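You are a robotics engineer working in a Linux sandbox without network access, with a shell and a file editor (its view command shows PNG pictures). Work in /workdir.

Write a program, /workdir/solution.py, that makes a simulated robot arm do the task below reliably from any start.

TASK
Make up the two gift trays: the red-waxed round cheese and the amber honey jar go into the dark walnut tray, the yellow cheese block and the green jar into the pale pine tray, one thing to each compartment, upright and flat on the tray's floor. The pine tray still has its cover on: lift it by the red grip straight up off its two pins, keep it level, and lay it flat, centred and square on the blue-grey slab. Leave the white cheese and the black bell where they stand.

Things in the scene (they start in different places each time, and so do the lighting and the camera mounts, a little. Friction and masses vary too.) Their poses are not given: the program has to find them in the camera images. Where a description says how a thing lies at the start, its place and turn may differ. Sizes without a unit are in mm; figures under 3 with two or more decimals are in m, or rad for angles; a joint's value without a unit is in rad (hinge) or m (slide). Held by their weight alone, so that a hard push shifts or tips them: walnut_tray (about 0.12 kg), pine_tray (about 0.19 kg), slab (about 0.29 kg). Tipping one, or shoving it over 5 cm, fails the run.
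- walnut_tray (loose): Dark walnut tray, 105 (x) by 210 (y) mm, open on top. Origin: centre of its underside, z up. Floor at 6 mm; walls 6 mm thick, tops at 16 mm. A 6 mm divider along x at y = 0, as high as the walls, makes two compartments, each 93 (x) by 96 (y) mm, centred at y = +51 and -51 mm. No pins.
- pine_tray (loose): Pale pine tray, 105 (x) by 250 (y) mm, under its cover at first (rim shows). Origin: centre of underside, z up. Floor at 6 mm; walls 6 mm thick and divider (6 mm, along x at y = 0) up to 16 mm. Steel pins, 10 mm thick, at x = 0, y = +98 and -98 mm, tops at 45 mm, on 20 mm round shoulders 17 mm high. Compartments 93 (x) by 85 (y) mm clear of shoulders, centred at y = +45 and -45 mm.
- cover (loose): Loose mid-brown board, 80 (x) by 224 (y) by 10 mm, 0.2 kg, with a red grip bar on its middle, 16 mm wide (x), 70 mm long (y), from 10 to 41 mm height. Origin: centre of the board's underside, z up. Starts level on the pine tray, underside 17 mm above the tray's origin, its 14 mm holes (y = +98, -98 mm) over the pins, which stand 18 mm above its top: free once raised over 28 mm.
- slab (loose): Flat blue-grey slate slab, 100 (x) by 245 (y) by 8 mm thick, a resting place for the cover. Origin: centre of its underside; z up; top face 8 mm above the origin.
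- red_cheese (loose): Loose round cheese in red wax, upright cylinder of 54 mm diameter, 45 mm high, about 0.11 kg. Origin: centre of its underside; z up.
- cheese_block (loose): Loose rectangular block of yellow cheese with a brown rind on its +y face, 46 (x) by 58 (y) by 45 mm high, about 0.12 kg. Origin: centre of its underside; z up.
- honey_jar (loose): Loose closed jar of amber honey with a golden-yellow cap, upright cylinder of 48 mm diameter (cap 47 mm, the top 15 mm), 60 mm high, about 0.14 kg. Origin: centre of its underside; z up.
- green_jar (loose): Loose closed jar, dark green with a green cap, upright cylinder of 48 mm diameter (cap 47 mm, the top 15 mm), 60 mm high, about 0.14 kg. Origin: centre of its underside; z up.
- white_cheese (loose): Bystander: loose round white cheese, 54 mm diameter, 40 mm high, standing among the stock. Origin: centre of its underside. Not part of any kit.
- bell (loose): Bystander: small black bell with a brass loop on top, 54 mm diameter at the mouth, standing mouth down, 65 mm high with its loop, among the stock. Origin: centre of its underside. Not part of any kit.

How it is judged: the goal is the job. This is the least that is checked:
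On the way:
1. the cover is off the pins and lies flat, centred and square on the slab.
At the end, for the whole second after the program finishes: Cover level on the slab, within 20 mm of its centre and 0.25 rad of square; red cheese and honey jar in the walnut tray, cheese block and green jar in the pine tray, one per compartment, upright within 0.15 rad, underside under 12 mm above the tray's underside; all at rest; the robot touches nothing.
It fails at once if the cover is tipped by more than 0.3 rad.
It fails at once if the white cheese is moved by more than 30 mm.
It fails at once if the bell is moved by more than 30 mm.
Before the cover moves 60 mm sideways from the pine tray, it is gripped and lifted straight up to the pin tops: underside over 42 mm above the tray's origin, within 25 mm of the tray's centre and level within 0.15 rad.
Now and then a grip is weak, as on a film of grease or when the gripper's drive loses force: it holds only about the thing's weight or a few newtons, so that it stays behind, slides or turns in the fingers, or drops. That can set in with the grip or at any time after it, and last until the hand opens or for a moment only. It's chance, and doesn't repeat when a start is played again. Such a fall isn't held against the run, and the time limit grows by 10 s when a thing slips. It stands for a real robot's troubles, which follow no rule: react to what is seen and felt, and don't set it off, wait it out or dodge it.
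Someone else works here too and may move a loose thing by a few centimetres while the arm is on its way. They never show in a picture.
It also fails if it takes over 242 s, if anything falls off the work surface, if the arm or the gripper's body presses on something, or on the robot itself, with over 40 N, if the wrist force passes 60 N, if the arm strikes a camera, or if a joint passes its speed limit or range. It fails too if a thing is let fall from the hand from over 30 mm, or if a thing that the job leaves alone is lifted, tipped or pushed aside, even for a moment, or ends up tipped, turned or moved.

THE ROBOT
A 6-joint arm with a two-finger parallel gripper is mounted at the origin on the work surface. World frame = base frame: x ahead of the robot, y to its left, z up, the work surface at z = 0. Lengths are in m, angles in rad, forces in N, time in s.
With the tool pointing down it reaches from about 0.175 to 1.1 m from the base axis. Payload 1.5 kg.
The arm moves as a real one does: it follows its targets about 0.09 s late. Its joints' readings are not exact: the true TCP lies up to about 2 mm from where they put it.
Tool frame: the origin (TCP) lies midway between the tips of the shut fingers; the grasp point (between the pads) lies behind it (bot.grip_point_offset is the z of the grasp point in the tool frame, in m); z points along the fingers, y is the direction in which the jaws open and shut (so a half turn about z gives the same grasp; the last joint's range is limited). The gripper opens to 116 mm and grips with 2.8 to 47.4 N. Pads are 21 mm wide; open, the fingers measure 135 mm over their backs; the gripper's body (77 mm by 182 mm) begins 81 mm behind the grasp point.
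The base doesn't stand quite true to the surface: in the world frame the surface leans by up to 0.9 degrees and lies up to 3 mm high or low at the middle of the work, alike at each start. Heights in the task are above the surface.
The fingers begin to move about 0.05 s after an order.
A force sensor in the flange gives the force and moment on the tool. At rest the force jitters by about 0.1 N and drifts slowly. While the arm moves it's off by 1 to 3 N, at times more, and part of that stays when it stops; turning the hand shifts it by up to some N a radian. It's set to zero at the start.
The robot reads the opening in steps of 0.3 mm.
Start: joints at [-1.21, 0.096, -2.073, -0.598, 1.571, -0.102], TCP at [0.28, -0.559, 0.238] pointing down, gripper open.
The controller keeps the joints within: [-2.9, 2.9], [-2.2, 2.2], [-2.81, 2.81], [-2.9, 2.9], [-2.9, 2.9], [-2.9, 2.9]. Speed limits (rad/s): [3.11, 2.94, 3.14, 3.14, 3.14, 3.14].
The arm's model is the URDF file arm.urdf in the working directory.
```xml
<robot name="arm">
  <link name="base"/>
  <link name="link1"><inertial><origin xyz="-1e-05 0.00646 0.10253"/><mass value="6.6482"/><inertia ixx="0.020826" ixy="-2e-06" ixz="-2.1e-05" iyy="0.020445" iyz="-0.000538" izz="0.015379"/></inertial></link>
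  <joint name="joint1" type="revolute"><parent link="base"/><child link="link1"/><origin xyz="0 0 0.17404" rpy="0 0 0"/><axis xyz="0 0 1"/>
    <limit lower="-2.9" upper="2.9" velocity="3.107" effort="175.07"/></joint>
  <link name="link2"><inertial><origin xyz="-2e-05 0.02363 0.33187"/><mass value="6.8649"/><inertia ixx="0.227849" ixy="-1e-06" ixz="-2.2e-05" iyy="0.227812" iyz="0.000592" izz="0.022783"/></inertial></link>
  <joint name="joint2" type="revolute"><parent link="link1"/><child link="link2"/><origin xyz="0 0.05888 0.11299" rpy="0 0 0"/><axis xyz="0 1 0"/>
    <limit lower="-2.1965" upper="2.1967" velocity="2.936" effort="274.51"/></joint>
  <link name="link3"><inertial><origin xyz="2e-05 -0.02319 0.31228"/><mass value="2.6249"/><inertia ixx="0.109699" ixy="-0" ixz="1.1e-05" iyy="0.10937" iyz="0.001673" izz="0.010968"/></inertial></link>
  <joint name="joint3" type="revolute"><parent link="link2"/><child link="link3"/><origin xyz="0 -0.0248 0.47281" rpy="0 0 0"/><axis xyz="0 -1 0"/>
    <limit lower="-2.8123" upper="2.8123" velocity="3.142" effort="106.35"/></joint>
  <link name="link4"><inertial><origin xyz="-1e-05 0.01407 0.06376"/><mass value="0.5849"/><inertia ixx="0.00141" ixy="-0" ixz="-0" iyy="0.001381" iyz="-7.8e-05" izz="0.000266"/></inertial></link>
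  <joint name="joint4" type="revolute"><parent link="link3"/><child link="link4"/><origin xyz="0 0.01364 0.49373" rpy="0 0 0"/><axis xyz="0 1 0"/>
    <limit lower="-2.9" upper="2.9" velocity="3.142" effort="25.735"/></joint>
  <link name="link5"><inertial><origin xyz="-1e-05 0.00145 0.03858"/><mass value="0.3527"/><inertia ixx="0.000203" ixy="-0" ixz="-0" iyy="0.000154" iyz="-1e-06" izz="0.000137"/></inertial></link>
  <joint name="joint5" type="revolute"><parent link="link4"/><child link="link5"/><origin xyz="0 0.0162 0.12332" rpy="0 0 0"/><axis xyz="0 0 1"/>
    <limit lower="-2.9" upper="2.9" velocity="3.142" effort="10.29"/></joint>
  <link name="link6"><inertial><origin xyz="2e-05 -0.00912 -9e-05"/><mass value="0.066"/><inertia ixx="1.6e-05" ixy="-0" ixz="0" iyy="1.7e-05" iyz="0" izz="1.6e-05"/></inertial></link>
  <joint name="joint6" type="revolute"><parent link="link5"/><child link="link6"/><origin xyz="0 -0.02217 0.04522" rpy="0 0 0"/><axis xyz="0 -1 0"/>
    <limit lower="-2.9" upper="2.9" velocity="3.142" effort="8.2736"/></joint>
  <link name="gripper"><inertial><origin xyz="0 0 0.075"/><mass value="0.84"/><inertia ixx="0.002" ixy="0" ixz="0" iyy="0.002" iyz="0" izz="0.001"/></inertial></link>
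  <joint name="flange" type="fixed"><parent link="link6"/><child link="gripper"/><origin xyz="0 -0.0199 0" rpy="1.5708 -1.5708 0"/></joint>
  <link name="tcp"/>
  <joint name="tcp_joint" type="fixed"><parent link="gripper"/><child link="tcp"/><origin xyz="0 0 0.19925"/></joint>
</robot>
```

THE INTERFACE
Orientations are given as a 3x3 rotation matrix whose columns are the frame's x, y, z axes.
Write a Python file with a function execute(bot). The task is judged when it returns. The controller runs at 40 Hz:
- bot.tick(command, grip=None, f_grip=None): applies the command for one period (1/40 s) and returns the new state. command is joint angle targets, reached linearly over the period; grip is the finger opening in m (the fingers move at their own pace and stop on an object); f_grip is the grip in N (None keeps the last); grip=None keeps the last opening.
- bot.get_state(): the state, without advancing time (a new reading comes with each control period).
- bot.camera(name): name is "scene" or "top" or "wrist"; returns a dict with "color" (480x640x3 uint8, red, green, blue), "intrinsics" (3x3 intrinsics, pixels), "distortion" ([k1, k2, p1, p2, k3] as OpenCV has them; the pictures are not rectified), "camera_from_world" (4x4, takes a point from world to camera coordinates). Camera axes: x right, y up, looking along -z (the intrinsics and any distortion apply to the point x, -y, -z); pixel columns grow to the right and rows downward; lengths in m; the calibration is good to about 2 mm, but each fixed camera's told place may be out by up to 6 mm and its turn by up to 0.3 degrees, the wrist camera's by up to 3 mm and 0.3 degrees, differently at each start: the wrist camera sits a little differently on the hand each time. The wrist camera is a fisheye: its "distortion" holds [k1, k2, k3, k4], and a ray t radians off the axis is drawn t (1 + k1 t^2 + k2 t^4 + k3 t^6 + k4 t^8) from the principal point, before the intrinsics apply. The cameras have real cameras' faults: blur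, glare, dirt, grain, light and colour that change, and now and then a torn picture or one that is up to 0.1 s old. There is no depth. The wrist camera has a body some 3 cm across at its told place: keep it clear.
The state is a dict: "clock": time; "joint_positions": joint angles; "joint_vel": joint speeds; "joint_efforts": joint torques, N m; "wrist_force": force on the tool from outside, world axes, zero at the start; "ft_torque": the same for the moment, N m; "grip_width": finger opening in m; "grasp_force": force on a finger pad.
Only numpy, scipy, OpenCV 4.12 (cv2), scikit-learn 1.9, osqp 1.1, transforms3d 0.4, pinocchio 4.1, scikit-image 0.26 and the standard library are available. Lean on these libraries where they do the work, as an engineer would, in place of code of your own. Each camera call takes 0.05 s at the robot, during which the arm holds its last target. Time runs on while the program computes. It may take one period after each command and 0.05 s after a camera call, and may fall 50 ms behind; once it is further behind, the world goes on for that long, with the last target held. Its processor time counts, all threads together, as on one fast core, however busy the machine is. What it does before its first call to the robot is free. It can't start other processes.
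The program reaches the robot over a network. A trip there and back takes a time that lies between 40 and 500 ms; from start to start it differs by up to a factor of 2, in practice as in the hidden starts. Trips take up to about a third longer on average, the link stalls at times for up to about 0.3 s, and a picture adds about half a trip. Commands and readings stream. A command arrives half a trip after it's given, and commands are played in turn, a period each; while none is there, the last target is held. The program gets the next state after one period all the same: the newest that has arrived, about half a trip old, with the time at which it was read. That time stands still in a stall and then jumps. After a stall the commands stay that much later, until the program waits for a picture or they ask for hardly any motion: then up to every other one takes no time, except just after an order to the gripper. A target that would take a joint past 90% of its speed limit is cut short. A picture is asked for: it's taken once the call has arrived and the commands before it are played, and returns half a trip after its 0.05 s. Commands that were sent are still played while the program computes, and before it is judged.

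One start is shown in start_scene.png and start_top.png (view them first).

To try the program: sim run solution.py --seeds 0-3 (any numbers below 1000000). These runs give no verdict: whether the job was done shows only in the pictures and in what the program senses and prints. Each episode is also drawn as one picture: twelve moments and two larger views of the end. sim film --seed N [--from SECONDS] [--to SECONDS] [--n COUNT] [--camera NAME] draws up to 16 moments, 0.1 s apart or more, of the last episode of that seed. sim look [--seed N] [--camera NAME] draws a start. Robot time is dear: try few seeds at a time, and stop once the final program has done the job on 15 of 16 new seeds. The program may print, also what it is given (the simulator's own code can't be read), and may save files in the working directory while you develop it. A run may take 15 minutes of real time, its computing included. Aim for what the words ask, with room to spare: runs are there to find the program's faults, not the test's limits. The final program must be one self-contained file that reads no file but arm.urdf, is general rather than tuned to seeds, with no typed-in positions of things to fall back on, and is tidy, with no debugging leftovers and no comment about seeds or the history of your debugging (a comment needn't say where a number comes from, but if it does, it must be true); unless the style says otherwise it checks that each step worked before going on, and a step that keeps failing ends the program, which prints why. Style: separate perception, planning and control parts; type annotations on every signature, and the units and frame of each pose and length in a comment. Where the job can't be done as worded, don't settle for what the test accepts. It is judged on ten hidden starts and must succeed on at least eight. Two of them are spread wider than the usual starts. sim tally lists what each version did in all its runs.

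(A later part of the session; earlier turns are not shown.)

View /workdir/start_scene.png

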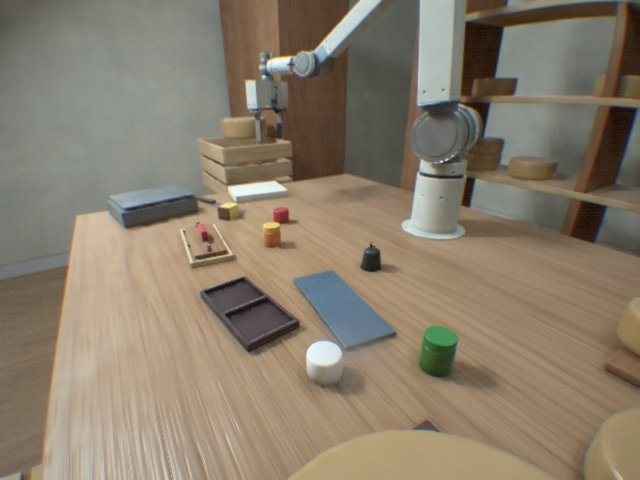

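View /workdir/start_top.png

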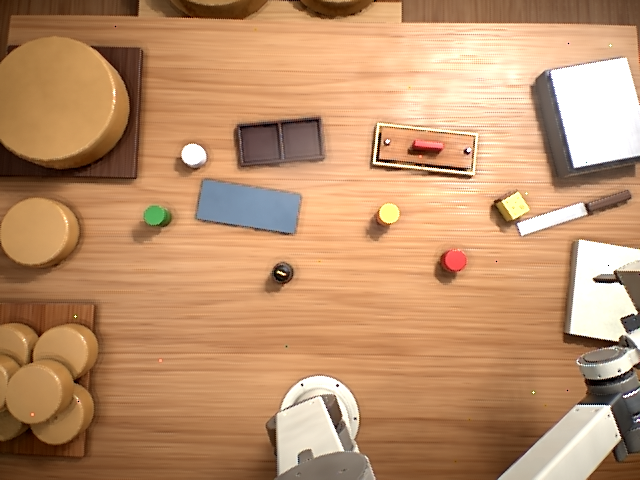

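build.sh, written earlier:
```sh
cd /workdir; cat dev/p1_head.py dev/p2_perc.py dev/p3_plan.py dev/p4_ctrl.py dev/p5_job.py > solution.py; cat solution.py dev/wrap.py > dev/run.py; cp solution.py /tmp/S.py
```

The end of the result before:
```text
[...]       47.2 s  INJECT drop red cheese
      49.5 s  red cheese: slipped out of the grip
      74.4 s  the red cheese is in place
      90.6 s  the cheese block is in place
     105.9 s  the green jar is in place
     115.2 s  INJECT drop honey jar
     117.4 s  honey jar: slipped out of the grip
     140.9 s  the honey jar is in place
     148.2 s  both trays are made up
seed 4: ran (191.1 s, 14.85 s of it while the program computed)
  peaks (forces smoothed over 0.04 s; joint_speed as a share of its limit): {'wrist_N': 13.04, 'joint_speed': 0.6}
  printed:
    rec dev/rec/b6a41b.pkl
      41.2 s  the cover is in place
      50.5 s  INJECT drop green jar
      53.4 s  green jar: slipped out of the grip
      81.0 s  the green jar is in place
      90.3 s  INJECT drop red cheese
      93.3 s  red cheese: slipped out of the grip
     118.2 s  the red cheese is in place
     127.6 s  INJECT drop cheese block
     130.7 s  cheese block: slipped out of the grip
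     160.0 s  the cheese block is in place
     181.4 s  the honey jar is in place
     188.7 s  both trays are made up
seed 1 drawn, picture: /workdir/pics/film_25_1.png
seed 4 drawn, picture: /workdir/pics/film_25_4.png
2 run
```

```bash
cd /workdir && PYTHONPATH=dev python3 - <<'E'
from ed import *
sub(L,"np.sin(hands[..., :3:-1]) * [1, -1]","np.sin(hands[..., [5, 4]]) * [1, -1]")
between(J,"    def align_camera","    def find(",'''    def look_from_both_sides(self, thing: Thing) -> list[View]:
        """Two pictures from above a thing, with a half turn of the hand between them."""
        self.arm.order_grip(FULL_OPENING, SOFT_GRIP)
        place = self.scene.poses[thing][:2]
        bearing = np.arctan2(place[1], place[0])
        yaw = reachable_yaw(bearing + np.pi / 2, np.pi, place, self.arm.hand[3])
        return [self.look_from(*place, HOVER + 0.02, side) for side in (yaw, 2 * bearing - yaw)]

    def align_camera(self) -> None:
        """See the cover from opposite sides: half the difference is the camera mount's error."""
        views = self.look_from_both_sides(COVER)
        places = [self.scene.poses[COVER][:3] for view in views if self.scene.track(view, COVER)]
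        if len(places) == 2 and np.linalg.norm(places[0] - places[1]) < 0.014:
            self.arm.camera_shift = views[1].tool[:3, :3].T @ (places[0] - places[1]) / 2
        else:
            self.report("the two views of the cover disagree; using the camera's told place")

''')
between(J,'''        self.arm.order_grip(FULL_OPENING, SOFT_GRIP)
        place = self.scene.poses[thing][:2]
        bearing = np.arctan2(place[1], place[0])
        yaw = reachable_yaw(bearing + np.pi / 2, np.pi, place, self.arm.hand[3])
        views =''',"        self.scene.track(views[1], thing)\n","        views = self.look_from_both_sides(thing)\n")
sub(J,"        return load, view.without(","        self.scene.poses[load.thing] = match.pose\n        return load, view.without(")
between(J,"        for _ in range(3):\n            load, view = self.carry","        if np.linalg.norm(rest[:2] - arm.hand",'''        step_back = np.zeros(6)
        for _ in range(4):
            load, view = self.carry(load, plan_viewpoint(scene, load, arm.hand, rest) + step_back)
            if not scene.track(view, station):
                step_back = step_back - make_pose(*0.03 * view.tool[:2, 0])
                continue
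            scene.track_nearby(view, [load.thing, station])
            aim, rest = rest, plan_set_down(scene, load, side, arm.hand[3])
            if np.linalg.norm(rest[:2] - aim[:2]) < 0.015 or station is SLAB:
                break
        else:
            raise Failure(f"the {station.name} is not seen steadily enough to put anything on it")
''')
sub(J,'''            for view, thing in ((view, thing) for view in self.sweep(ahead) for thing in THINGS):
                guess = make_pose(*view.eye[:2], COVER_SEAT if thing is COVER else 0.0)
                sightings += [(thing, match)
                              for match in search(view, thing, guess, 0.27, np.pi / 2, 2)]
''','''            for view in self.sweep(ahead):
                sightings += sight_all(view)
''',"self.scene.track(view, thing, 0.27, GOOD_SCORE","self.scene.track(view, thing, VIEW_REACH, GOOD_SCORE",
'''class Job:
''','''class Job:
    """Looks, plans and acts in turn, checking each step and trying again after a setback."""

''',
"MOST_SLIDE, MOST_SWING = 0.007, 0.10   # in the fingers","MOST_SLIDE, MOST_SWING = 0.007, 0.10   # m and rad in the fingers",
"TRIAL_LIFT = 0.015                     # keeps the cover on its pins","TRIAL_LIFT = 0.015                     # m; keeps the cover on its pins",
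"SURVEY_HEIGHT = 0.25                   # finger tips","SURVEY_HEIGHT = 0.25                   # m, finger tips",
'''def execute(bot: Any) -> None:
''','''def execute(bot: Any) -> None:
    """Do the job, or print why it stopped."""
''')
sub(P,"def pivot_freedom(",'''def sight_all(view: View) -> list[tuple[Thing, Match]]:
    """The likeliest places of every thing in a view from high up, as they lie at the start."""
    sightings = []
    for thing in THINGS:
        guess = make_pose(*view.eye[:2], COVER_SEAT if thing is COVER else 0.0)
        matches = search(view, thing, guess, VIEW_REACH, np.pi / 2, 2)
        sightings += [(thing, match) for match in matches]
    return sightings


def pivot_freedom(''',"MAP_CELL = 0.003 ","VIEW_REACH = 0.27                      # m searched either side of a high camera, bench x and y\nMAP_CELL = 0.003 ")
sub(L,"# finger tips above the bench when empty: clears every thing","# m, empty finger tips above the bench: clears every thing",
"# underside of a carried thing above the bench","# m, underside of a carried thing above the bench","# and above whatever","# m, and above whatever",
"# hand yaw either","# rad, hand yaw either","# to the base axis; the elbow folds no further","# m from the base axis: about as near as the elbow folds",
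'"""An upright block with rounded corners, standing on the bench."""','"""An upright block with rounded corners, standing on the bench. Bench frame, m."""',
'''class Grasp:
    hand: Pose
    pitch: float                       # of the hand about''','''class Grasp:
    """How to take hold of a thing. Lengths in m."""
    hand: Pose                         # bench frame
    pitch: float                       # rad, of the hand about''',
'''"""A thing in the hand."""''','''"""A thing in the hand. Lengths in m."""''',"# of the hand when the thing is level","# rad, of the hand when the thing is level",
"# (N, 6) hand poses","# (N, 6) hand poses, bench frame")
sub(C,"FIRM_GRIP = 22.0\n","FIRM_GRIP = 22.0                       # N\n","# lets a thing slide","# N; lets a thing slide","TOUCH_FORCE = 3.5\n","TOUCH_FORCE = 3.5                      # N, rise in upward wrist force that means support\n")
sub(P,"class Match:\n    pose: Pose\n","class Match:\n    pose: Pose                         # bench frame\n")
sub(H,"# above a tray's underside","# m above a tray's underside","# cover's underside above","# m, cover's underside above","# pine tray's frame","# m, pine tray's frame","# bench frame: lowest and highest (x, y)","# m, bench frame: least and most (x, y)","# the bench is cluttered beyond both","# m, bench frame: clutter lies beyond both","# The hand, tool frame.","# The hand: m, tool frame.")
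E
sh dev/build.sh; awk 'length>100{print FILENAME": "FNR": "length}' solution.py; python3 -m pyflakes solution.py 2>&1 | head; wc -l solution.py; sed -n '/^# The job/,$p' solution.py
```

```text
solution.py: 217: 101
1264 solution.py
# The job
# ======================================================================================

SURVEY_HEIGHT = 0.25                   # m, finger tips above the bench
TRIAL_LIFT = 0.015                     # m; keeps the cover on its pins
MOST_SLIDE, MOST_SWING = 0.007, 0.10   # m and rad in the fingers, before a grip counts as slipping
TRIES = 5


class Job:
    """Looks, plans and acts in turn, checking each step and trying again after a setback."""

    def __init__(self, arm: Arm) -> None:
        self.arm = arm
        self.scene = Scene()
        self.lost: set[Thing] = set()  # dropped, or not where they were last seen

    def report(self, text: str) -> None:
        print(f"{self.arm.state['clock']:6.1f} s  {text}")

    def run(self) -> None:
        self.survey()
        self.align_camera()
        pending = [COVER, *KITS]
        for _ in range(3):
            while pending:
                thing = self.choose_next(pending)
                self.deliver(thing)
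                pending.remove(thing)
            pending = self.inspect()
            if not pending:
                self.report("both trays are made up")
                return
        raise Failure("still out of place: " + ", ".join(thing.name for thing in pending))

    def choose_next(self, pending: Sequence[Thing]) -> Thing:
        """The cover first; then the nearest thing, leaving hemmed-in ones for later."""
        def effort(thing: Thing) -> float:
            grasp = plan_grasp(self.scene, thing, self.arm.hand[3])
            return np.linalg.norm(grasp.hand[:2] - self.arm.hand[:2]) + (grasp.clearance < 0.006)
        return COVER if COVER in pending else min(pending, key=effort)

    def deliver(self, thing: Thing) -> None:
        """Move a thing until it is seen to be in its place."""
        for tries_left in range(TRIES, -1, -1):
            try:
                grasp = self.find(thing)
                if is_in_place(self.scene, thing):
                    self.report(f"the {thing.name} is in place")
                    return
                if tries_left:
                    side = choose_side(self.scene, thing)
                    self.place(self.pick(thing, grasp), side)
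            except Setback as setback:
                self.report(f"{thing.name}: {setback}")
        raise Failure(f"the {thing.name} is not in place after {TRIES} tries")

    # ---- looking ----

    def look_from(self, x: float, y: float, height: float, yaw: float) -> View:
        """Take the empty hand as nearly over a place as it can go, and take a picture."""
        if self.arm.hand[2] < HOVER - 0.001:
            self.arm.move_to_height(HOVER, CARRY_SPEED)
        outward = max(1.0, NEAREST_WRIST / np.hypot(x, y))
        self.arm.travel(make_pose(x * outward, y * outward, height, yaw))
        return self.arm.look()

    def sweep(self, ahead: float) -> Iterator[View]:
        """Pictures from a row of places across the work area, `ahead` (0 to 1) of its near edge."""
        low, high = WORK_AREA
        shares = np.linspace(0.2, 0.8, 4)
        self.arm.order_grip(0.0, SOFT_GRIP)  # shut fingers hide the least
        for share in shares if self.arm.hand[1] < 0 else shares[::-1]:
            yield self.look_from(*(low + [ahead, share] * (high - low)), SURVEY_HEIGHT, 0.0)

    def survey(self) -> None:
        """Sweep over the work area until every thing has been seen."""
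        sightings = []
        for ahead, least in ((0.32, GOOD_SCORE), (0.18, FAIR_SCORE), (0.5, 0.8 * FAIR_SCORE)):
            for view in self.sweep(ahead):
                sightings += sight_all(view)
            self.scene.assign(sightings, least)
            missing = [thing.name for thing in THINGS if thing not in self.scene.poses]
            if not missing:
                return
        raise Failure("not found: " + ", ".join(missing))

    def look_from_both_sides(self, thing: Thing) -> list[View]:
        """Two pictures from above a thing, with a half turn of the hand between them."""
        self.arm.order_grip(FULL_OPENING, SOFT_GRIP)
        place = self.scene.poses[thing][:2]
        bearing = np.arctan2(place[1], place[0])
        yaw = reachable_yaw(bearing + np.pi / 2, np.pi, place, self.arm.hand[3])
        return [self.look_from(*place, HOVER + 0.02, side) for side in (yaw, 2 * bearing - yaw)]

    def align_camera(self) -> None:
        """See the cover from opposite sides: half the difference is the camera mount's error."""
        views = self.look_from_both_sides(COVER)
        places = [self.scene.poses[COVER][:3] for view in views if self.scene.track(view, COVER)]
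        if len(places) == 2 and np.linalg.norm(places[0] - places[1]) < 0.014:
            self.arm.camera_shift = views[1].tool[:3, :3].T @ (places[0] - places[1]) / 2
        else:
            self.report("the two views of the cover disagree; using the camera's told place")

    def find(self, thing: Thing) -> Grasp:
        """Bring the hand over a thing, look, and plan its grasp from where it is now."""
        if thing in self.lost or not self.look_over(thing):
            self.lost.add(thing)
            self.search_widely(thing)
            self.measure_lean(thing)
            self.lost.remove(thing)
        elif may_lean(self.scene, thing):
            self.measure_lean(thing)
        return plan_grasp(self.scene, thing, self.arm.hand[3])

    def look_over(self, thing: Thing) -> bool:
        """Look at a thing from just above its grasp, following it if it has been moved."""
        grasp = plan_grasp(self.scene, thing, self.arm.hand[3])
        for _ in range(4):
            self.arm.order_grip(grasp.opening, SOFT_GRIP)
            view = self.look_from(*grasp.hand[:2], HOVER, grasp.hand[3])
            if not (self.scene.track(view, thing)
                    or self.scene.track(view := self.arm.look(), thing)):
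                return False
            self.scene.track_nearby(view, [thing])
            aim, grasp = grasp.hand, plan_grasp(self.scene, thing, self.arm.hand[3])
            if np.linalg.norm(grasp.hand[:2] - aim[:2]) < 0.012:
                return True
        return False

    def search_widely(self, thing: Thing) -> None:
        """Look for a thing from higher up, and failing that all over the work area."""
        self.arm.order_grip(FULL_OPENING, SOFT_GRIP)
        view = self.look_from(*self.scene.poses[thing][:2], SURVEY_HEIGHT - 0.05, self.arm.hand[3])
        if not (self.scene.track(view, thing, reach=0.2)
                or any(self.scene.track(view, thing, VIEW_REACH, GOOD_SCORE, around=view.eye[:2])
                       for view in self.sweep(0.32))):
            raise Setback("not seen standing anywhere")

    def measure_lean(self, thing: Thing) -> None:
        """Measure a thing from two opposite sides, allowing for its being propped up."""
        views = self.look_from_both_sides(thing)
        self.scene.track(views[1], thing)
        self.scene.track_nearby(views[1], [thing])
        starts = [self.scene.poses[thing] * [1, 1, 1, 1, 0, 0] + make_pose(yaw=turn)
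                  for turn in thing.likenesses]
        level = max((refine(views, thing, start, level_freedom(thing)) for start in starts),
                    key=lambda match: match.score)
        leaning = max((refine_leaning(views, thing, start) for start in starts),
                      key=lambda match: match.score)
        best = leaning if leaning.score > level.score + 0.06 else level
        if best.score < FAIR_SCORE + 0.05:
            raise Setback("seen, but not standing on its base")
        self.scene.poses[thing] = best.pose

    def inspect(self) -> list[Thing]:
        """Look at each station once more; return what is not in its place."""
        pending, stations = [], list(STATIONS)
        while stations:
            station = min(stations, key=lambda s: np.linalg.norm(
                self.scene.poses[s][:2] - self.arm.hand[:2]))
            stations.remove(station)
            pose = self.scene.poses[station]
            yaw = reachable_yaw(pose[3] + np.pi / 2, np.pi, pose, self.arm.hand[3])
            view = self.look_from(*pose[:2], HOVER + 0.04, yaw)
            seen = {thing: self.scene.track(view, thing)
                    for thing in (COVER, *KITS) if station_of(thing) is station}
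            self.scene.track(view, station)
            pending += [thing for thing in seen
                        if not (seen[thing] and is_in_place(self.scene, thing))]
        return pending

    # ---- handling ----

    def pick(self, thing: Thing, grasp: Grasp) -> Load:
        """Grip a thing, lift it a little and see that it has come along."""
        arm = self.arm
        if grasp.clearance < 0.002:
            raise Setback("no room for the fingers")
        arm.open_to(grasp.opening)
        back = frame_of(grasp.hand)[:3, 2]
        arm.move(grasp.hand + make_pose(*back * (HOVER - grasp.hand[2]) / back[2]), FREE_SPEED)
        arm.move(grasp.hand, CLOSE_SPEED)
        if not arm.close_on(grasp.width):
            arm.open_to(grasp.opening)
            raise Setback("the fingers got no firm grip")

        width, view = arm.opening, arm.look()
        in_tool = np.linalg.inv(tool_frame(grasp.hand)) @ frame_of(self.scene.poses[thing])
        seen = refine([view], thing, pose_of(view.tool @ in_tool), np.diag([0.006] * 2 + [0] * 4))
        load = Load(thing, grasp.pitch, width, in_tool,
                    np.linalg.inv(view.tool) @ frame_of(seen.pose), seen.score)

        arm.move_to_height(grasp.hand[2] + TRIAL_LIFT, CLOSE_SPEED)
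        load, _ = self.check(load)
        if load.slide > MOST_SLIDE or load.swing > MOST_SWING or not arm.grips_firmly:
            self.set_down(load, grasp.hand[2])
            raise Setback("slipped as it was lifted")
        return load

    def is_gone(self, load: Load) -> bool:
        """Whether the fingers have closed on the place where their load was."""
        return self.arm.opening < load.width - 0.004

    def lose(self, load: Load) -> Setback:
        """Note that a load has fallen somewhere below the hand, and open the empty fingers."""
        self.scene.poses[load.thing] = pose_of(tool_frame(self.arm.hand) @ load.in_tool)
        self.scene.poses[load.thing] *= [1, 1, 0, 1, 0, 0]
        self.lost.add(load.thing)
        self.arm.open_to(load.width + 0.016)
        return Setback("slipped out of the grip")

    def check(self, load: Load) -> tuple[Load, View]:
        """See how a load has shifted in the fingers. The view comes back with it left out."""
        for _ in range(2):
            view = self.arm.look()
            if self.is_gone(load):
                raise self.lose(load)
            match = refine_in_hand(view, load.thing, pose_of(view.tool @ load.first_seen))
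            if match.score > 0.5 * load.first_score:
                now = np.linalg.inv(view.tool) @ frame_of(match.pose)
                swing = np.linalg.norm(np.cross(now[:3, 2], load.first_seen[:3, 2]))
                slide = max(0.0, now[2, 3] - load.first_seen[2, 3])
                load = replace(load, slide=slide, swing=float(swing))
                break
        else:  # still felt, but not as it was gripped: allow for its hanging low
            load = replace(load, slide=max(load.slide, 2 * MOST_SLIDE))
        self.scene.poses[load.thing] = match.pose
        return load, view.without({load.thing: match.pose}, margin=6)

    def carry(self, load: Load, goal: Pose) -> tuple[Load, View]:
        """Carry a load to above a hand pose and look at it there, stopping if the grip changes."""
        arm = self.arm
        while True:
            was_firm = arm.grips_firmly

            def alarm() -> bool:
                return self.is_gone(load) or (was_firm and not arm.grips_firmly)

            route = plan_route(self.scene, load, arm.hand, goal).hands
            arrived = (arm.move(route[0], CLOSE_SPEED, alarm)
                       and arm.follow(route, CARRY_SPEED, alarm))
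            load, view = self.check(load)
            if arrived:
                return load, view
            if not arm.grips_firmly and is_bare_below(self.scene, load.thing, arm.hand):
                self.set_down(load, load.thing.grip_height)
                raise Setback("the grip went weak, so it was put down")

    def set_down(self, load: Load, rest: float) -> None:
        """Lower a load by feel to where the hand is about `rest` high, let go and rise clear."""
        arm, thing = self.arm, load.thing
        # Had the load fallen, the shut fingers would strike its top: stop above that and feel.
        above_top = rest + thing.size[2] - thing.grip_height + 0.008
        arm.move_to_height(min(arm.hand[2], max(above_top, rest + load.sag + 0.006)), CLOSE_SPEED)
        arm.settle()
        if self.is_gone(load) or not arm.move_to_height(
                min(arm.hand[2], rest + load.sag + 0.006), CLOSE_SPEED, lambda: self.is_gone(load)):
            raise self.lose(load)
        arm.order_grip(0.0, SOFT_GRIP)
        if not arm.touch_down(rest - 0.005):
            self.report(f"{thing.name}: no support felt at the height where it should rest")
        pose = pose_of(tool_frame(arm.hand) @ load.in_tool) * [1, 1, 0, 1, 0, 0]
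        self.scene.poses[thing] = pose + make_pose(z=self.scene.rest_height(thing, pose))
        arm.open_to(load.width + 0.016)
        arm.move_to_height(max(HOVER, arm.hand[2]), CARRY_SPEED)

    def place(self, load: Load, side: int) -> None:
        """Carry a load to its station, aim afresh from there, and set it down."""
        arm, scene, station = self.arm, self.scene, station_of(load.thing)
        rest = plan_set_down(scene, load, side, arm.hand[3])
        step_back = np.zeros(6)
        for _ in range(4):
            load, view = self.carry(load, plan_viewpoint(scene, load, arm.hand, rest) + step_back)
            if not scene.track(view, station):
                step_back = step_back - make_pose(*0.03 * view.tool[:2, 0])
                continue
            scene.track_nearby(view, [load.thing, station])
            aim, rest = rest, plan_set_down(scene, load, side, arm.hand[3])
            if np.linalg.norm(rest[:2] - aim[:2]) < 0.015 or station is SLAB:
                break
        else:
            raise Failure(f"the {station.name} is not seen steadily enough to put anything on it")
        if np.linalg.norm(rest[:2] - arm.hand[:2]) > 0.015:
            load, _ = self.carry(load, rest)
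        arm.move(rest + make_pose(z=arm.hand[2] - rest[2]), CLOSE_SPEED)
        self.set_down(load, rest[2])


def execute(bot: Any) -> None:
    """Do the job, or print why it stopped."""
    cv2.setNumThreads(1)
    job = Job(Arm(bot))
    try:
        job.run()
    except Failure as failure:
        job.report(f"stopped: {failure}")
    job.arm.hold(0.5)
```

```bash
cd /workdir && PYTHONPATH=dev python3 - <<'E'
from ed import *
sub(J,'''    def look_from(self, x: float, y: float, height: float, yaw: float) -> View:
        """Take the empty hand as nearly over a place as it can go, and take a picture."""''','''    def look_from(self, place: Array, height: float, yaw: float, opening: float) -> View:
        """Take the empty hand as nearly over a bench (x, y) as it can go, and take a picture."""''',
'''        outward = max(1.0, NEAREST_WRIST / np.hypot(x, y))
        self.arm.travel(make_pose(x * outward, y * outward, height, yaw))''','''        self.arm.order_grip(opening, SOFT_GRIP)
        outward = max(1.0, NEAREST_WRIST / np.linalg.norm(place))
        self.arm.travel(make_pose(*place * outward, height, yaw))''',
'''        self.arm.order_grip(0.0, SOFT_GRIP)  # shut fingers hide the least
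''','',"yield self.look_from(*(low + [ahead, share] * (high - low)), SURVEY_HEIGHT, 0.0)","place = low + [ahead, share] * (high - low)\n            yield self.look_from(place, SURVEY_HEIGHT, 0.0, 0.0)  # shut fingers hide the least",
'''        self.arm.order_grip(FULL_OPENING, SOFT_GRIP)
        place =''','''        place =''',
"return [self.look_from(*place, HOVER + 0.02, side) for side in (yaw, 2 * bearing - yaw)]","return [self.look_from(place, HOVER + 0.02, side, FULL_OPENING)\n                for side in (yaw, 2 * bearing - yaw)]",
'''            self.arm.order_grip(grasp.opening, SOFT_GRIP)
            view = self.look_from(*grasp.hand[:2], HOVER, grasp.hand[3])''','''            view = self.look_from(grasp.hand[:2], HOVER, grasp.hand[3], grasp.opening)''',
'''        self.arm.order_grip(FULL_OPENING, SOFT_GRIP)
        view = self.look_from(*self.scene.poses[thing][:2], SURVEY_HEIGHT - 0.05, self.arm.hand[3])''','''        place = self.scene.poses[thing][:2]
        yaw = reachable_yaw(self.arm.hand[3], np.pi, place, self.arm.hand[3])
        view = self.look_from(place, SURVEY_HEIGHT - 0.05, yaw, FULL_OPENING)''',
"self.look_from(*pose[:2], HOVER + 0.04, yaw)","self.look_from(pose[:2], HOVER + 0.04, yaw, FULL_OPENING)")
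sub(P,"# feature change per pixel that counts as half an edge","# feature change per pixel that scores half an edge") if False else None
E
sh dev/build.sh; sed -n 217p solution.py
```

```text
FAR_CORNER = np.array([0.56, 0.41])    # m, bench frame: clutter lies beyond both this x and this |y|
```

```bash
cd /workdir && sed -i 's/clutter lies beyond both this x and this |y|/clutter lies beyond this x and this |y|/' dev/p1_head.py && sh dev/build.sh && sim run solution.py --seeds 100-107
```

```text
seed 100: ran (114.69 s, 11.76 s of it while the program computed)
  peaks (forces smoothed over 0.04 s; joint_speed as a share of its limit): {'wrist_N': 13.24, 'joint_speed': 0.6}
  printed:
      40.5 s  the cover is in place
      55.8 s  the honey jar is in place
      72.4 s  the cheese block is in place
      89.1 s  the red cheese is in place
     105.8 s  the green jar is in place
     112.4 s  both trays are made up
seed 101: ran (128.08 s, 10.53 s of it while the program computed)
  peaks (forces smoothed over 0.04 s; joint_speed as a share of its limit): {'wrist_N': 13.38, 'joint_speed': 0.6}
  printed:
      42.2 s  the cover is in place
      62.6 s  the honey jar is in place
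      79.7 s  the cheese block is in place
      97.9 s  the red cheese is in place
     117.2 s  the green jar is in place
     125.7 s  both trays are made up
seed 102: ran (118.22 s, 10.98 s of it while the program computed)
  peaks (forces smoothed over 0.04 s; joint_speed as a share of its limit): {'wrist_N': 13.61, 'joint_speed': 0.6}; upsets: ['slab was moved 26 mm at 29.5 s']
  printed:
      39.8 s  the cover is in place
      58.1 s  the green jar is in place
      73.8 s  the cheese block is in place
      90.8 s  the red cheese is in place
     108.2 s  the honey jar is in place
     115.6 s  both trays are made up
seed 103: ran (126.87 s, 10.43 s of it while the program computed)
  peaks (forces smoothed over 0.04 s; joint_speed as a share of its limit): {'wrist_N': 12.07, 'joint_speed': 0.6}; upsets: ['slab was moved 18 mm at 15.9 s']
  printed:
      40.9 s  the cover is in place
      58.8 s  the green jar is in place
      76.0 s  the cheese block is in place
      97.2 s  the red cheese is in place
     117.4 s  the honey jar is in place
     124.1 s  both trays are made up
seed 104: ran (127.2 s, 10.31 s of it while the program computed)
  peaks (forces smoothed over 0.04 s; joint_speed as a share of its limit): {'wrist_N': 13.38, 'joint_speed': 0.6}
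  printed:
      41.6 s  the cover is in place
      60.5 s  the cheese block is in place
      80.9 s  the red cheese is in place
      98.0 s  the honey jar is in place
     117.1 s  the green jar is in place
     124.8 s  both trays are made up
seed 105: ran (122.02 s, 10.9 s of it while the program computed)
  peaks (forces smoothed over 0.04 s; joint_speed as a share of its limit): {'wrist_N': 13.04, 'joint_speed': 0.6}; upsets: ['slab was moved 29 mm at 32.0 s']
  printed:
      42.9 s  the cover is in place
      60.9 s  the cheese block is in place
      77.9 s  the red cheese is in place
      94.8 s  the honey jar is in place
     110.3 s  green jar: no support felt at the height where it should rest
     112.7 s  the green jar is in place
     119.6 s  both trays are made up
seed 106: ran (129.73 s, 11.51 s of it while the program computed)
  peaks (forces smoothed over 0.04 s; joint_speed as a share of its limit): {'wrist_N': 13.78, 'joint_speed': 0.6}
  printed:
      42.7 s  the cover is in place
      60.6 s  the cheese block is in place
      79.9 s  the red cheese is in place
     101.0 s  the green jar is in place
     117.3 s  honey jar: no support felt at the height where it should rest
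     119.7 s  the honey jar is in place
     126.9 s  both trays are made up
seed 107: ran (130.75 s, 11.18 s of it while the program computed)
  peaks (forces smoothed over 0.04 s; joint_speed as a share of its limit): {'wrist_N': 12.71, 'joint_speed': 0.6}
  printed:
      42.2 s  the cover is in place
      63.4 s  the honey jar is in place
      84.4 s  the green jar is in place
     101.5 s  the red cheese is in place
     119.4 s  the cheese block is in place
     128.3 s  both trays are made up
seed 100 drawn, picture: /workdir/pics/film_33_100.png
seed 101 drawn, picture: /workdir/pics/film_33_101.png
seed 102 drawn, picture: /workdir/pics/film_33_102.png
seed 103 drawn, picture: /workdir/pics/film_33_103.png
seed 104 drawn, picture: /workdir/pics/film_33_104.png
seed 105 drawn, picture: /workdir/pics/film_33_105.png
seed 106 drawn, picture: /workdir/pics/film_33_106.png
seed 107 drawn, picture: /workdir/pics/film_33_107.png
8 run
```

```bash
cd /workdir && cat > dev/ends.py <<'E'
import sys,glob,cv2,numpy as np
I=[]
for s in sys.argv[1:]:
    f=max(glob.glob(f'pics/film_*_{s}.png'),key=lambda f:int(f.split('_')[1])); im=cv2.imread(f)
    i=np.hstack([im[675:1000,120:480],im[740:1000,660:1140][:, :].repeat(1,0).copy() if 0 else cv2.resize(im[750:990,670:1130],(623,325))]); cv2.putText(i,s,(5,22),0,0.8,(0,255,255),2); I.append(i)
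cv2.imwrite('/tmp/m.png',np.vstack([np.hstack(I[i:i+2]) for i in range(0,len(I),2)]))
E
python3 dev/ends.py $(seq 100 107)
```

View /tmp/m.png

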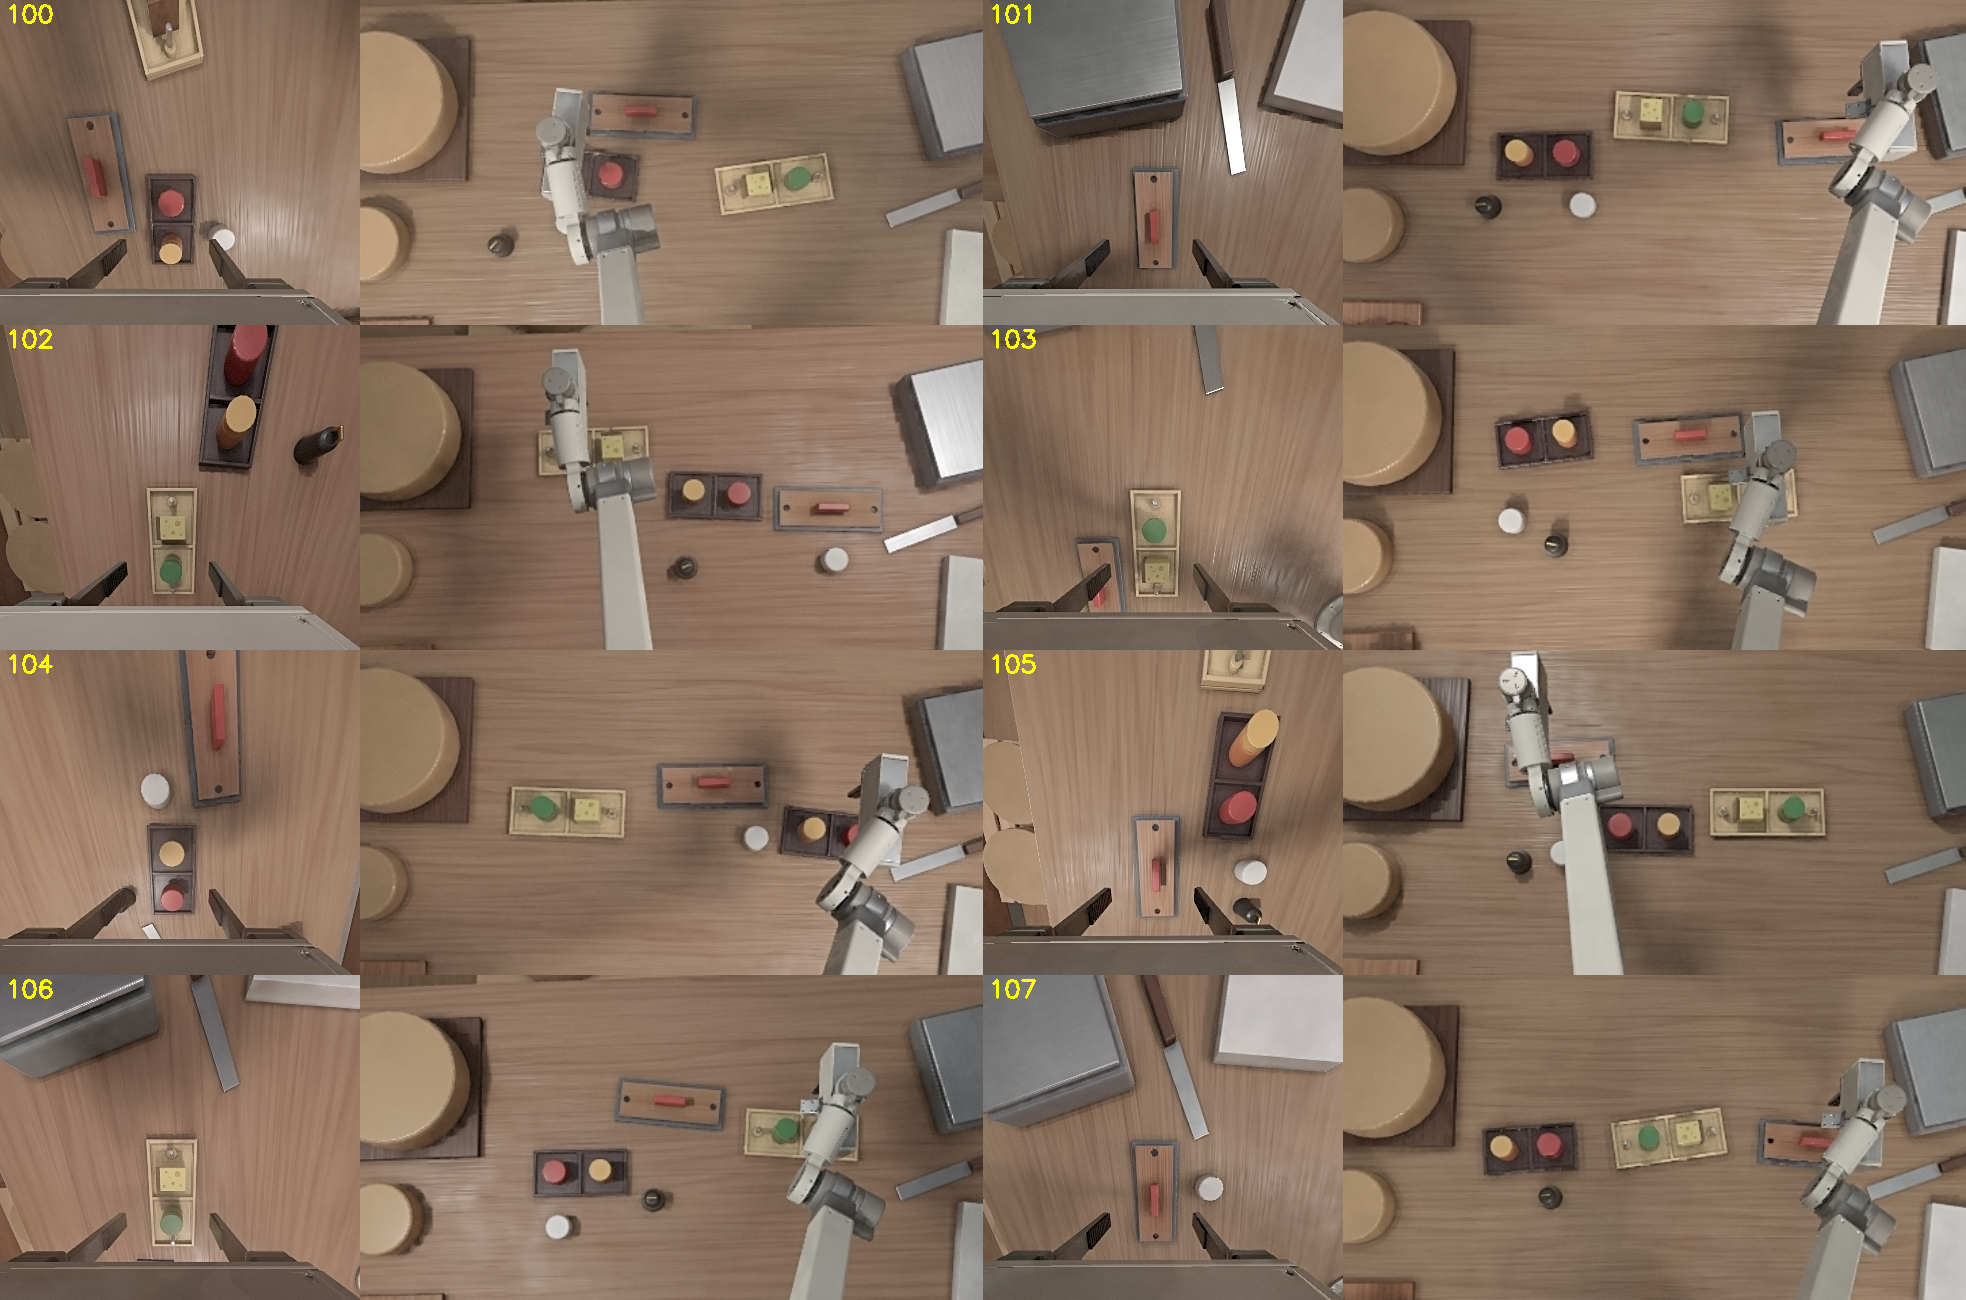

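```bash
cd /workdir && sim run solution.py --seeds 108-115 | grep -v "is in place"; python3 dev/ends.py $(seq 108 115)
```

View /tmp/m.png

```text
seed 108: ran (134.32 s, 12.52 s of it while the program computed)
  peaks (forces smoothed over 0.04 s; joint_speed as a share of its limit): {'wrist_N': 14.41, 'joint_speed': 0.6}; upsets: ['slab was moved 27 mm at 32.5 s']
  printed:
      62.7 s  honey jar: no support felt at the height where it should rest
     131.9 s  both trays are made up
seed 109: ran (120.57 s, 11.68 s of it while the program computed)
  peaks (forces smoothed over 0.04 s; joint_speed as a share of its limit): {'wrist_N': 12.38, 'joint_speed': 0.6}
  printed:
     118.0 s  both trays are made up
seed 110: ran (117.63 s, 11.95 s of it while the program computed)
  peaks (forces smoothed over 0.04 s; joint_speed as a share of its limit): {'wrist_N': 13.59, 'joint_speed': 0.6}
  printed:
      73.4 s  red cheese: no support felt at the height where it should rest
     115.3 s  both trays are made up
seed 111: ran (124.38 s, 11.26 s of it while the program computed)
  peaks (forces smoothed over 0.04 s; joint_speed as a share of its limit): {'wrist_N': 14.07, 'joint_speed': 0.6}
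  printed:
      29.8 s  cover: slipped as it was lifted
     121.7 s  both trays are made up
seed 112: ran (124.77 s, 10.79 s of it while the program computed)
  peaks (forces smoothed over 0.04 s; joint_speed as a share of its limit): {'wrist_N': 12.96, 'joint_speed': 0.6}
  printed:
     122.2 s  both trays are made up
seed 113: ran (122.72 s, 10.92 s of it while the program computed)
  peaks (forces smoothed over 0.04 s; joint_speed as a share of its limit): {'wrist_N': 11.65, 'joint_speed': 0.6}
  printed:
      77.1 s  green jar: no support felt at the height where it should rest
     120.3 s  both trays are made up
seed 114: ran (131.77 s, 12.48 s of it while the program computed)
  peaks (forces smoothed over 0.04 s; joint_speed as a share of its limit): {'wrist_N': 13.12, 'joint_speed': 0.6}
  printed:
     129.2 s  both trays are made up
seed 115: ran (118.7 s, 9.38 s of it while the program computed)
  peaks (forces smoothed over 0.04 s; joint_speed as a share of its limit): {'wrist_N': 14.01, 'joint_speed': 0.6}
  printed:
      88.0 s  honey jar: no support felt at the height where it should rest
     116.4 s  both trays are made up
seed 108 drawn, picture: /workdir/pics/film_41_108.png
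seed 109 drawn, picture: /workdir/pics/film_41_109.png
seed 110 drawn, picture: /workdir/pics/film_41_110.png
seed 111 drawn, picture: /workdir/pics/film_41_111.png
seed 112 drawn, picture: /workdir/pics/film_41_112.png
seed 113 drawn, picture: /workdir/pics/film_41_113.png
seed 114 drawn, picture: /workdir/pics/film_41_114.png
seed 115 drawn, picture: /workdir/pics/film_41_115.png
8 run
```

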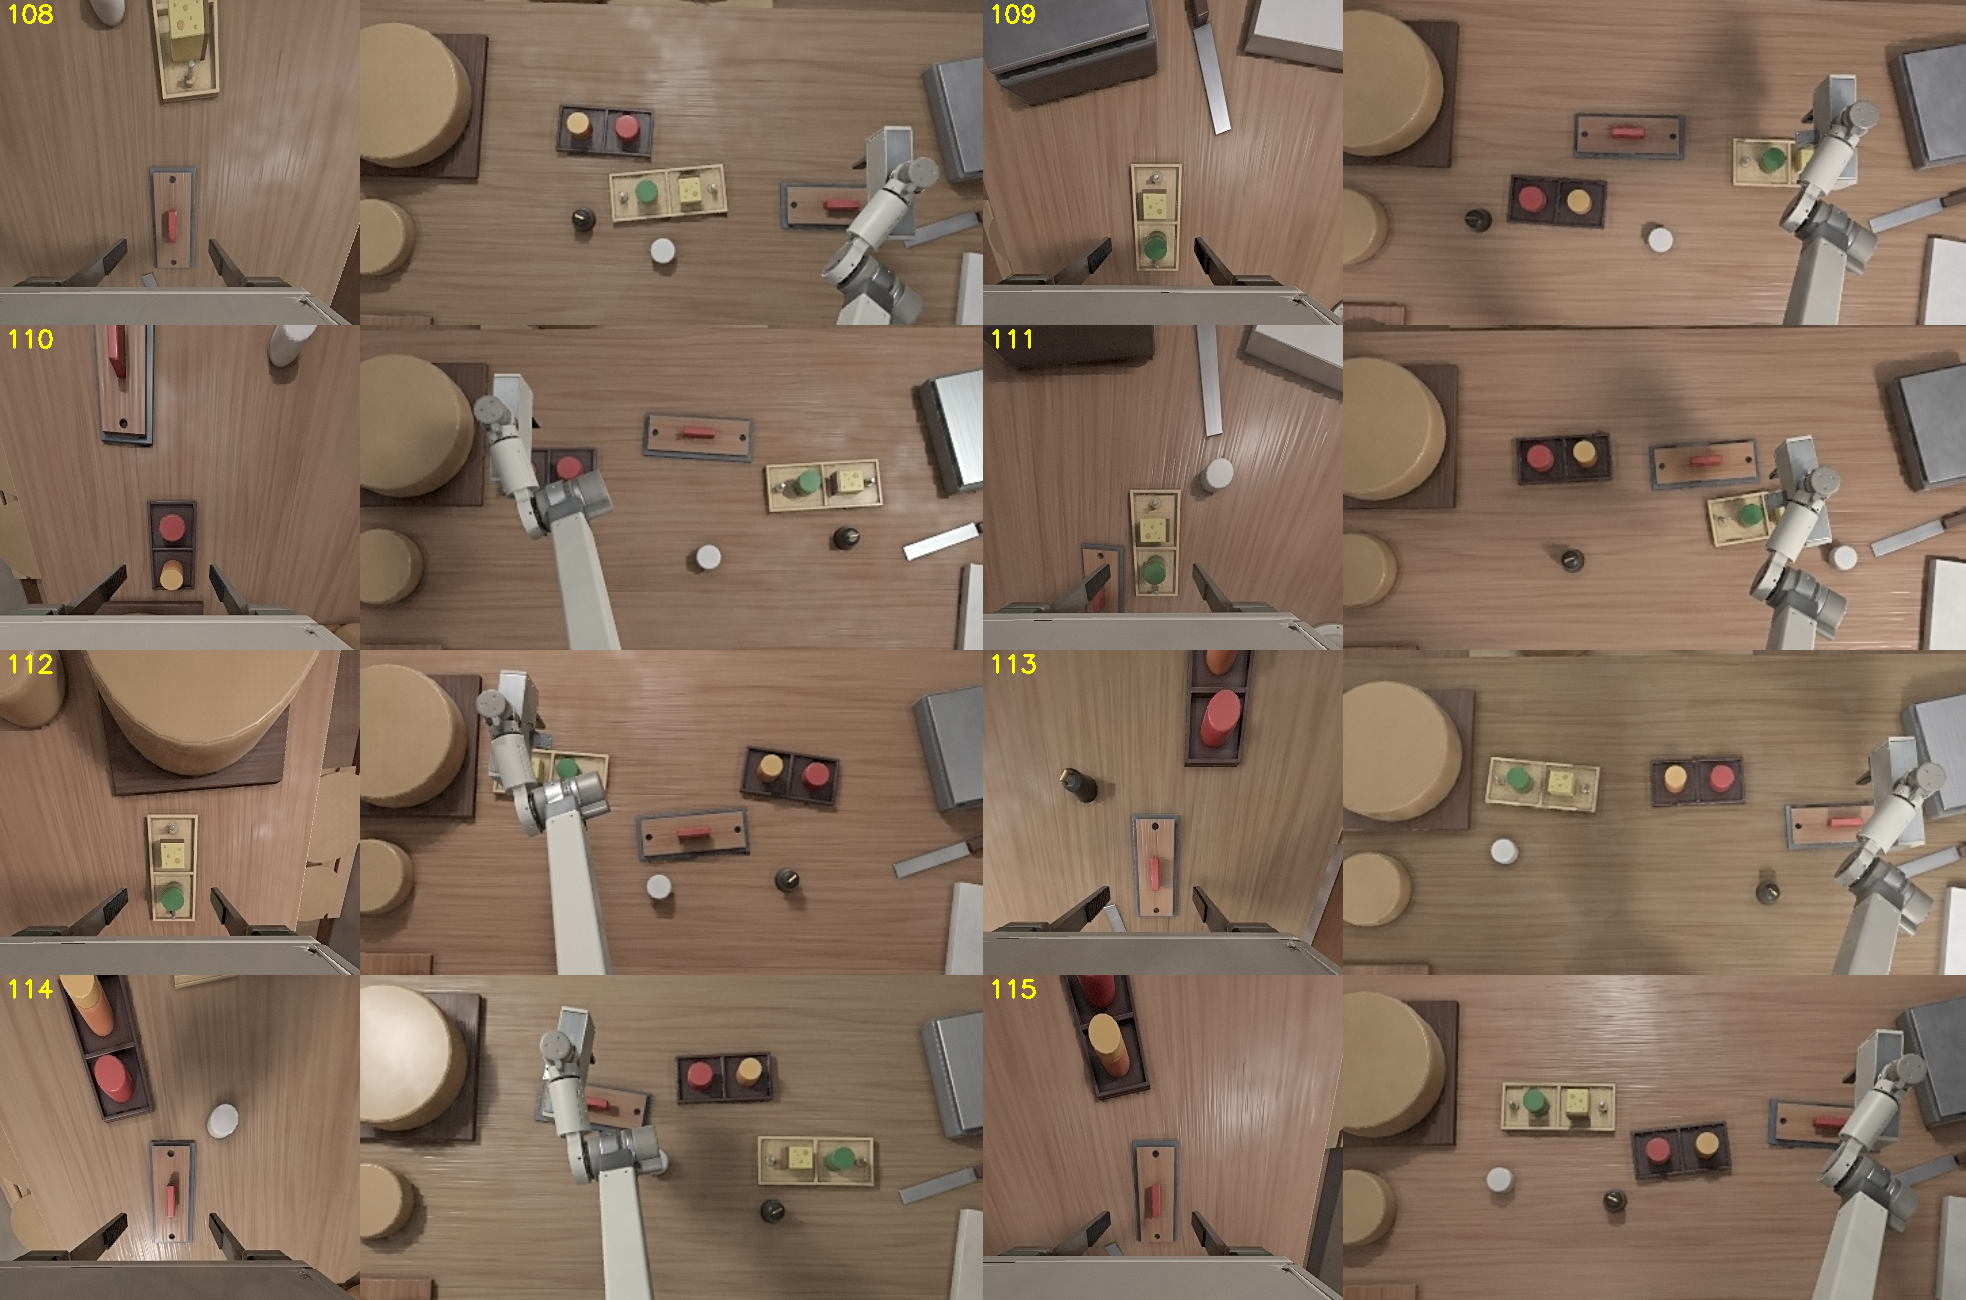

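```bash
cd /workdir && sim tally | tail -30; python3 - <<'E'
import ast,re
s=open('solution.py').read(); t=ast.parse(s)
print('unannotated',[f.name for f in ast.walk(t) if isinstance(f,ast.FunctionDef) and (f.returns is None or any(a.annotation is None and a.arg!='self' for a in f.args.args))])
names=[n.name for n in ast.walk(t) if isinstance(n,(ast.FunctionDef,ast.ClassDef))]+re.findall(r'\b[A-Z_]{4,}\b',s)+[a.asname or a.name for n in t.body if isinstance(n,(ast.Import,ast.ImportFrom)) for a in n.names]
print('unused',{n for n in names if len(re.findall(r'\b'+n+r'\b',s))<2})
print(re.findall(r'(?i)seed|debug|pickle|open\(',s))
E
```

```text
version 1, dev/probe.py: 1 runs, on seeds 0; peak wrist force 0 N, highest fall 0 mm, largest shift of a thing to be left alone 0 mm
version 2, dev/collect.py: 4 runs, on seeds 5,9,11,13; peak wrist force 2 N, highest fall 0 mm, largest shift of a thing to be left alone 0 mm
version 3, dev/touch.py: 2 runs, on seeds 0,2; peak wrist force 61 N, highest fall 0 mm, largest shift of a thing to be left alone 0 mm
version 4, dev/touch.py: 1 runs, on seeds 0; peak wrist force 29 N, highest fall 0 mm, largest shift of a thing to be left alone 0 mm
version 5, dev/run.py: 2 runs, on seeds 0-1; peak wrist force 15 N, highest fall 4 mm, largest shift of a thing to be left alone 0 mm
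version 6, dev/run.py: 4 runs, on seeds 0-3; peak wrist force 24 N, highest fall 1 mm, largest shift of a thing to be left alone 0 mm
version 7, dev/run.py: 4 runs, on seeds 3-6; peak wrist force 14 N, highest fall 0 mm, largest shift of a thing to be left alone 0 mm
version 8, dev/inj.py: 1 runs, on seeds 7; peak wrist force 32 N, highest fall 0 mm, largest shift of a thing to be left alone 0 mm
version 9, dev/run.py: 4 runs, on seeds 8-11; peak wrist force 14 N, highest fall 0 mm, largest shift of a thing to be left alone 0 mm
version 10, dev/inj.py: 2 runs, on seeds 1,4; peak wrist force 14 N, highest fall 18 mm, largest shift of a thing to be left alone 0 mm
version 11, solution.py as it stands: 16 runs, on seeds 100-115; peak wrist force 14 N, highest fall 0 mm, largest shift of a thing to be left alone 0 mm
unannotated []
unused {'INTER_LINEAR', 'annotations', 'execute', 'TM_CCORR', 'LOCAL_WORLD_ALIGNED'}
[]
```

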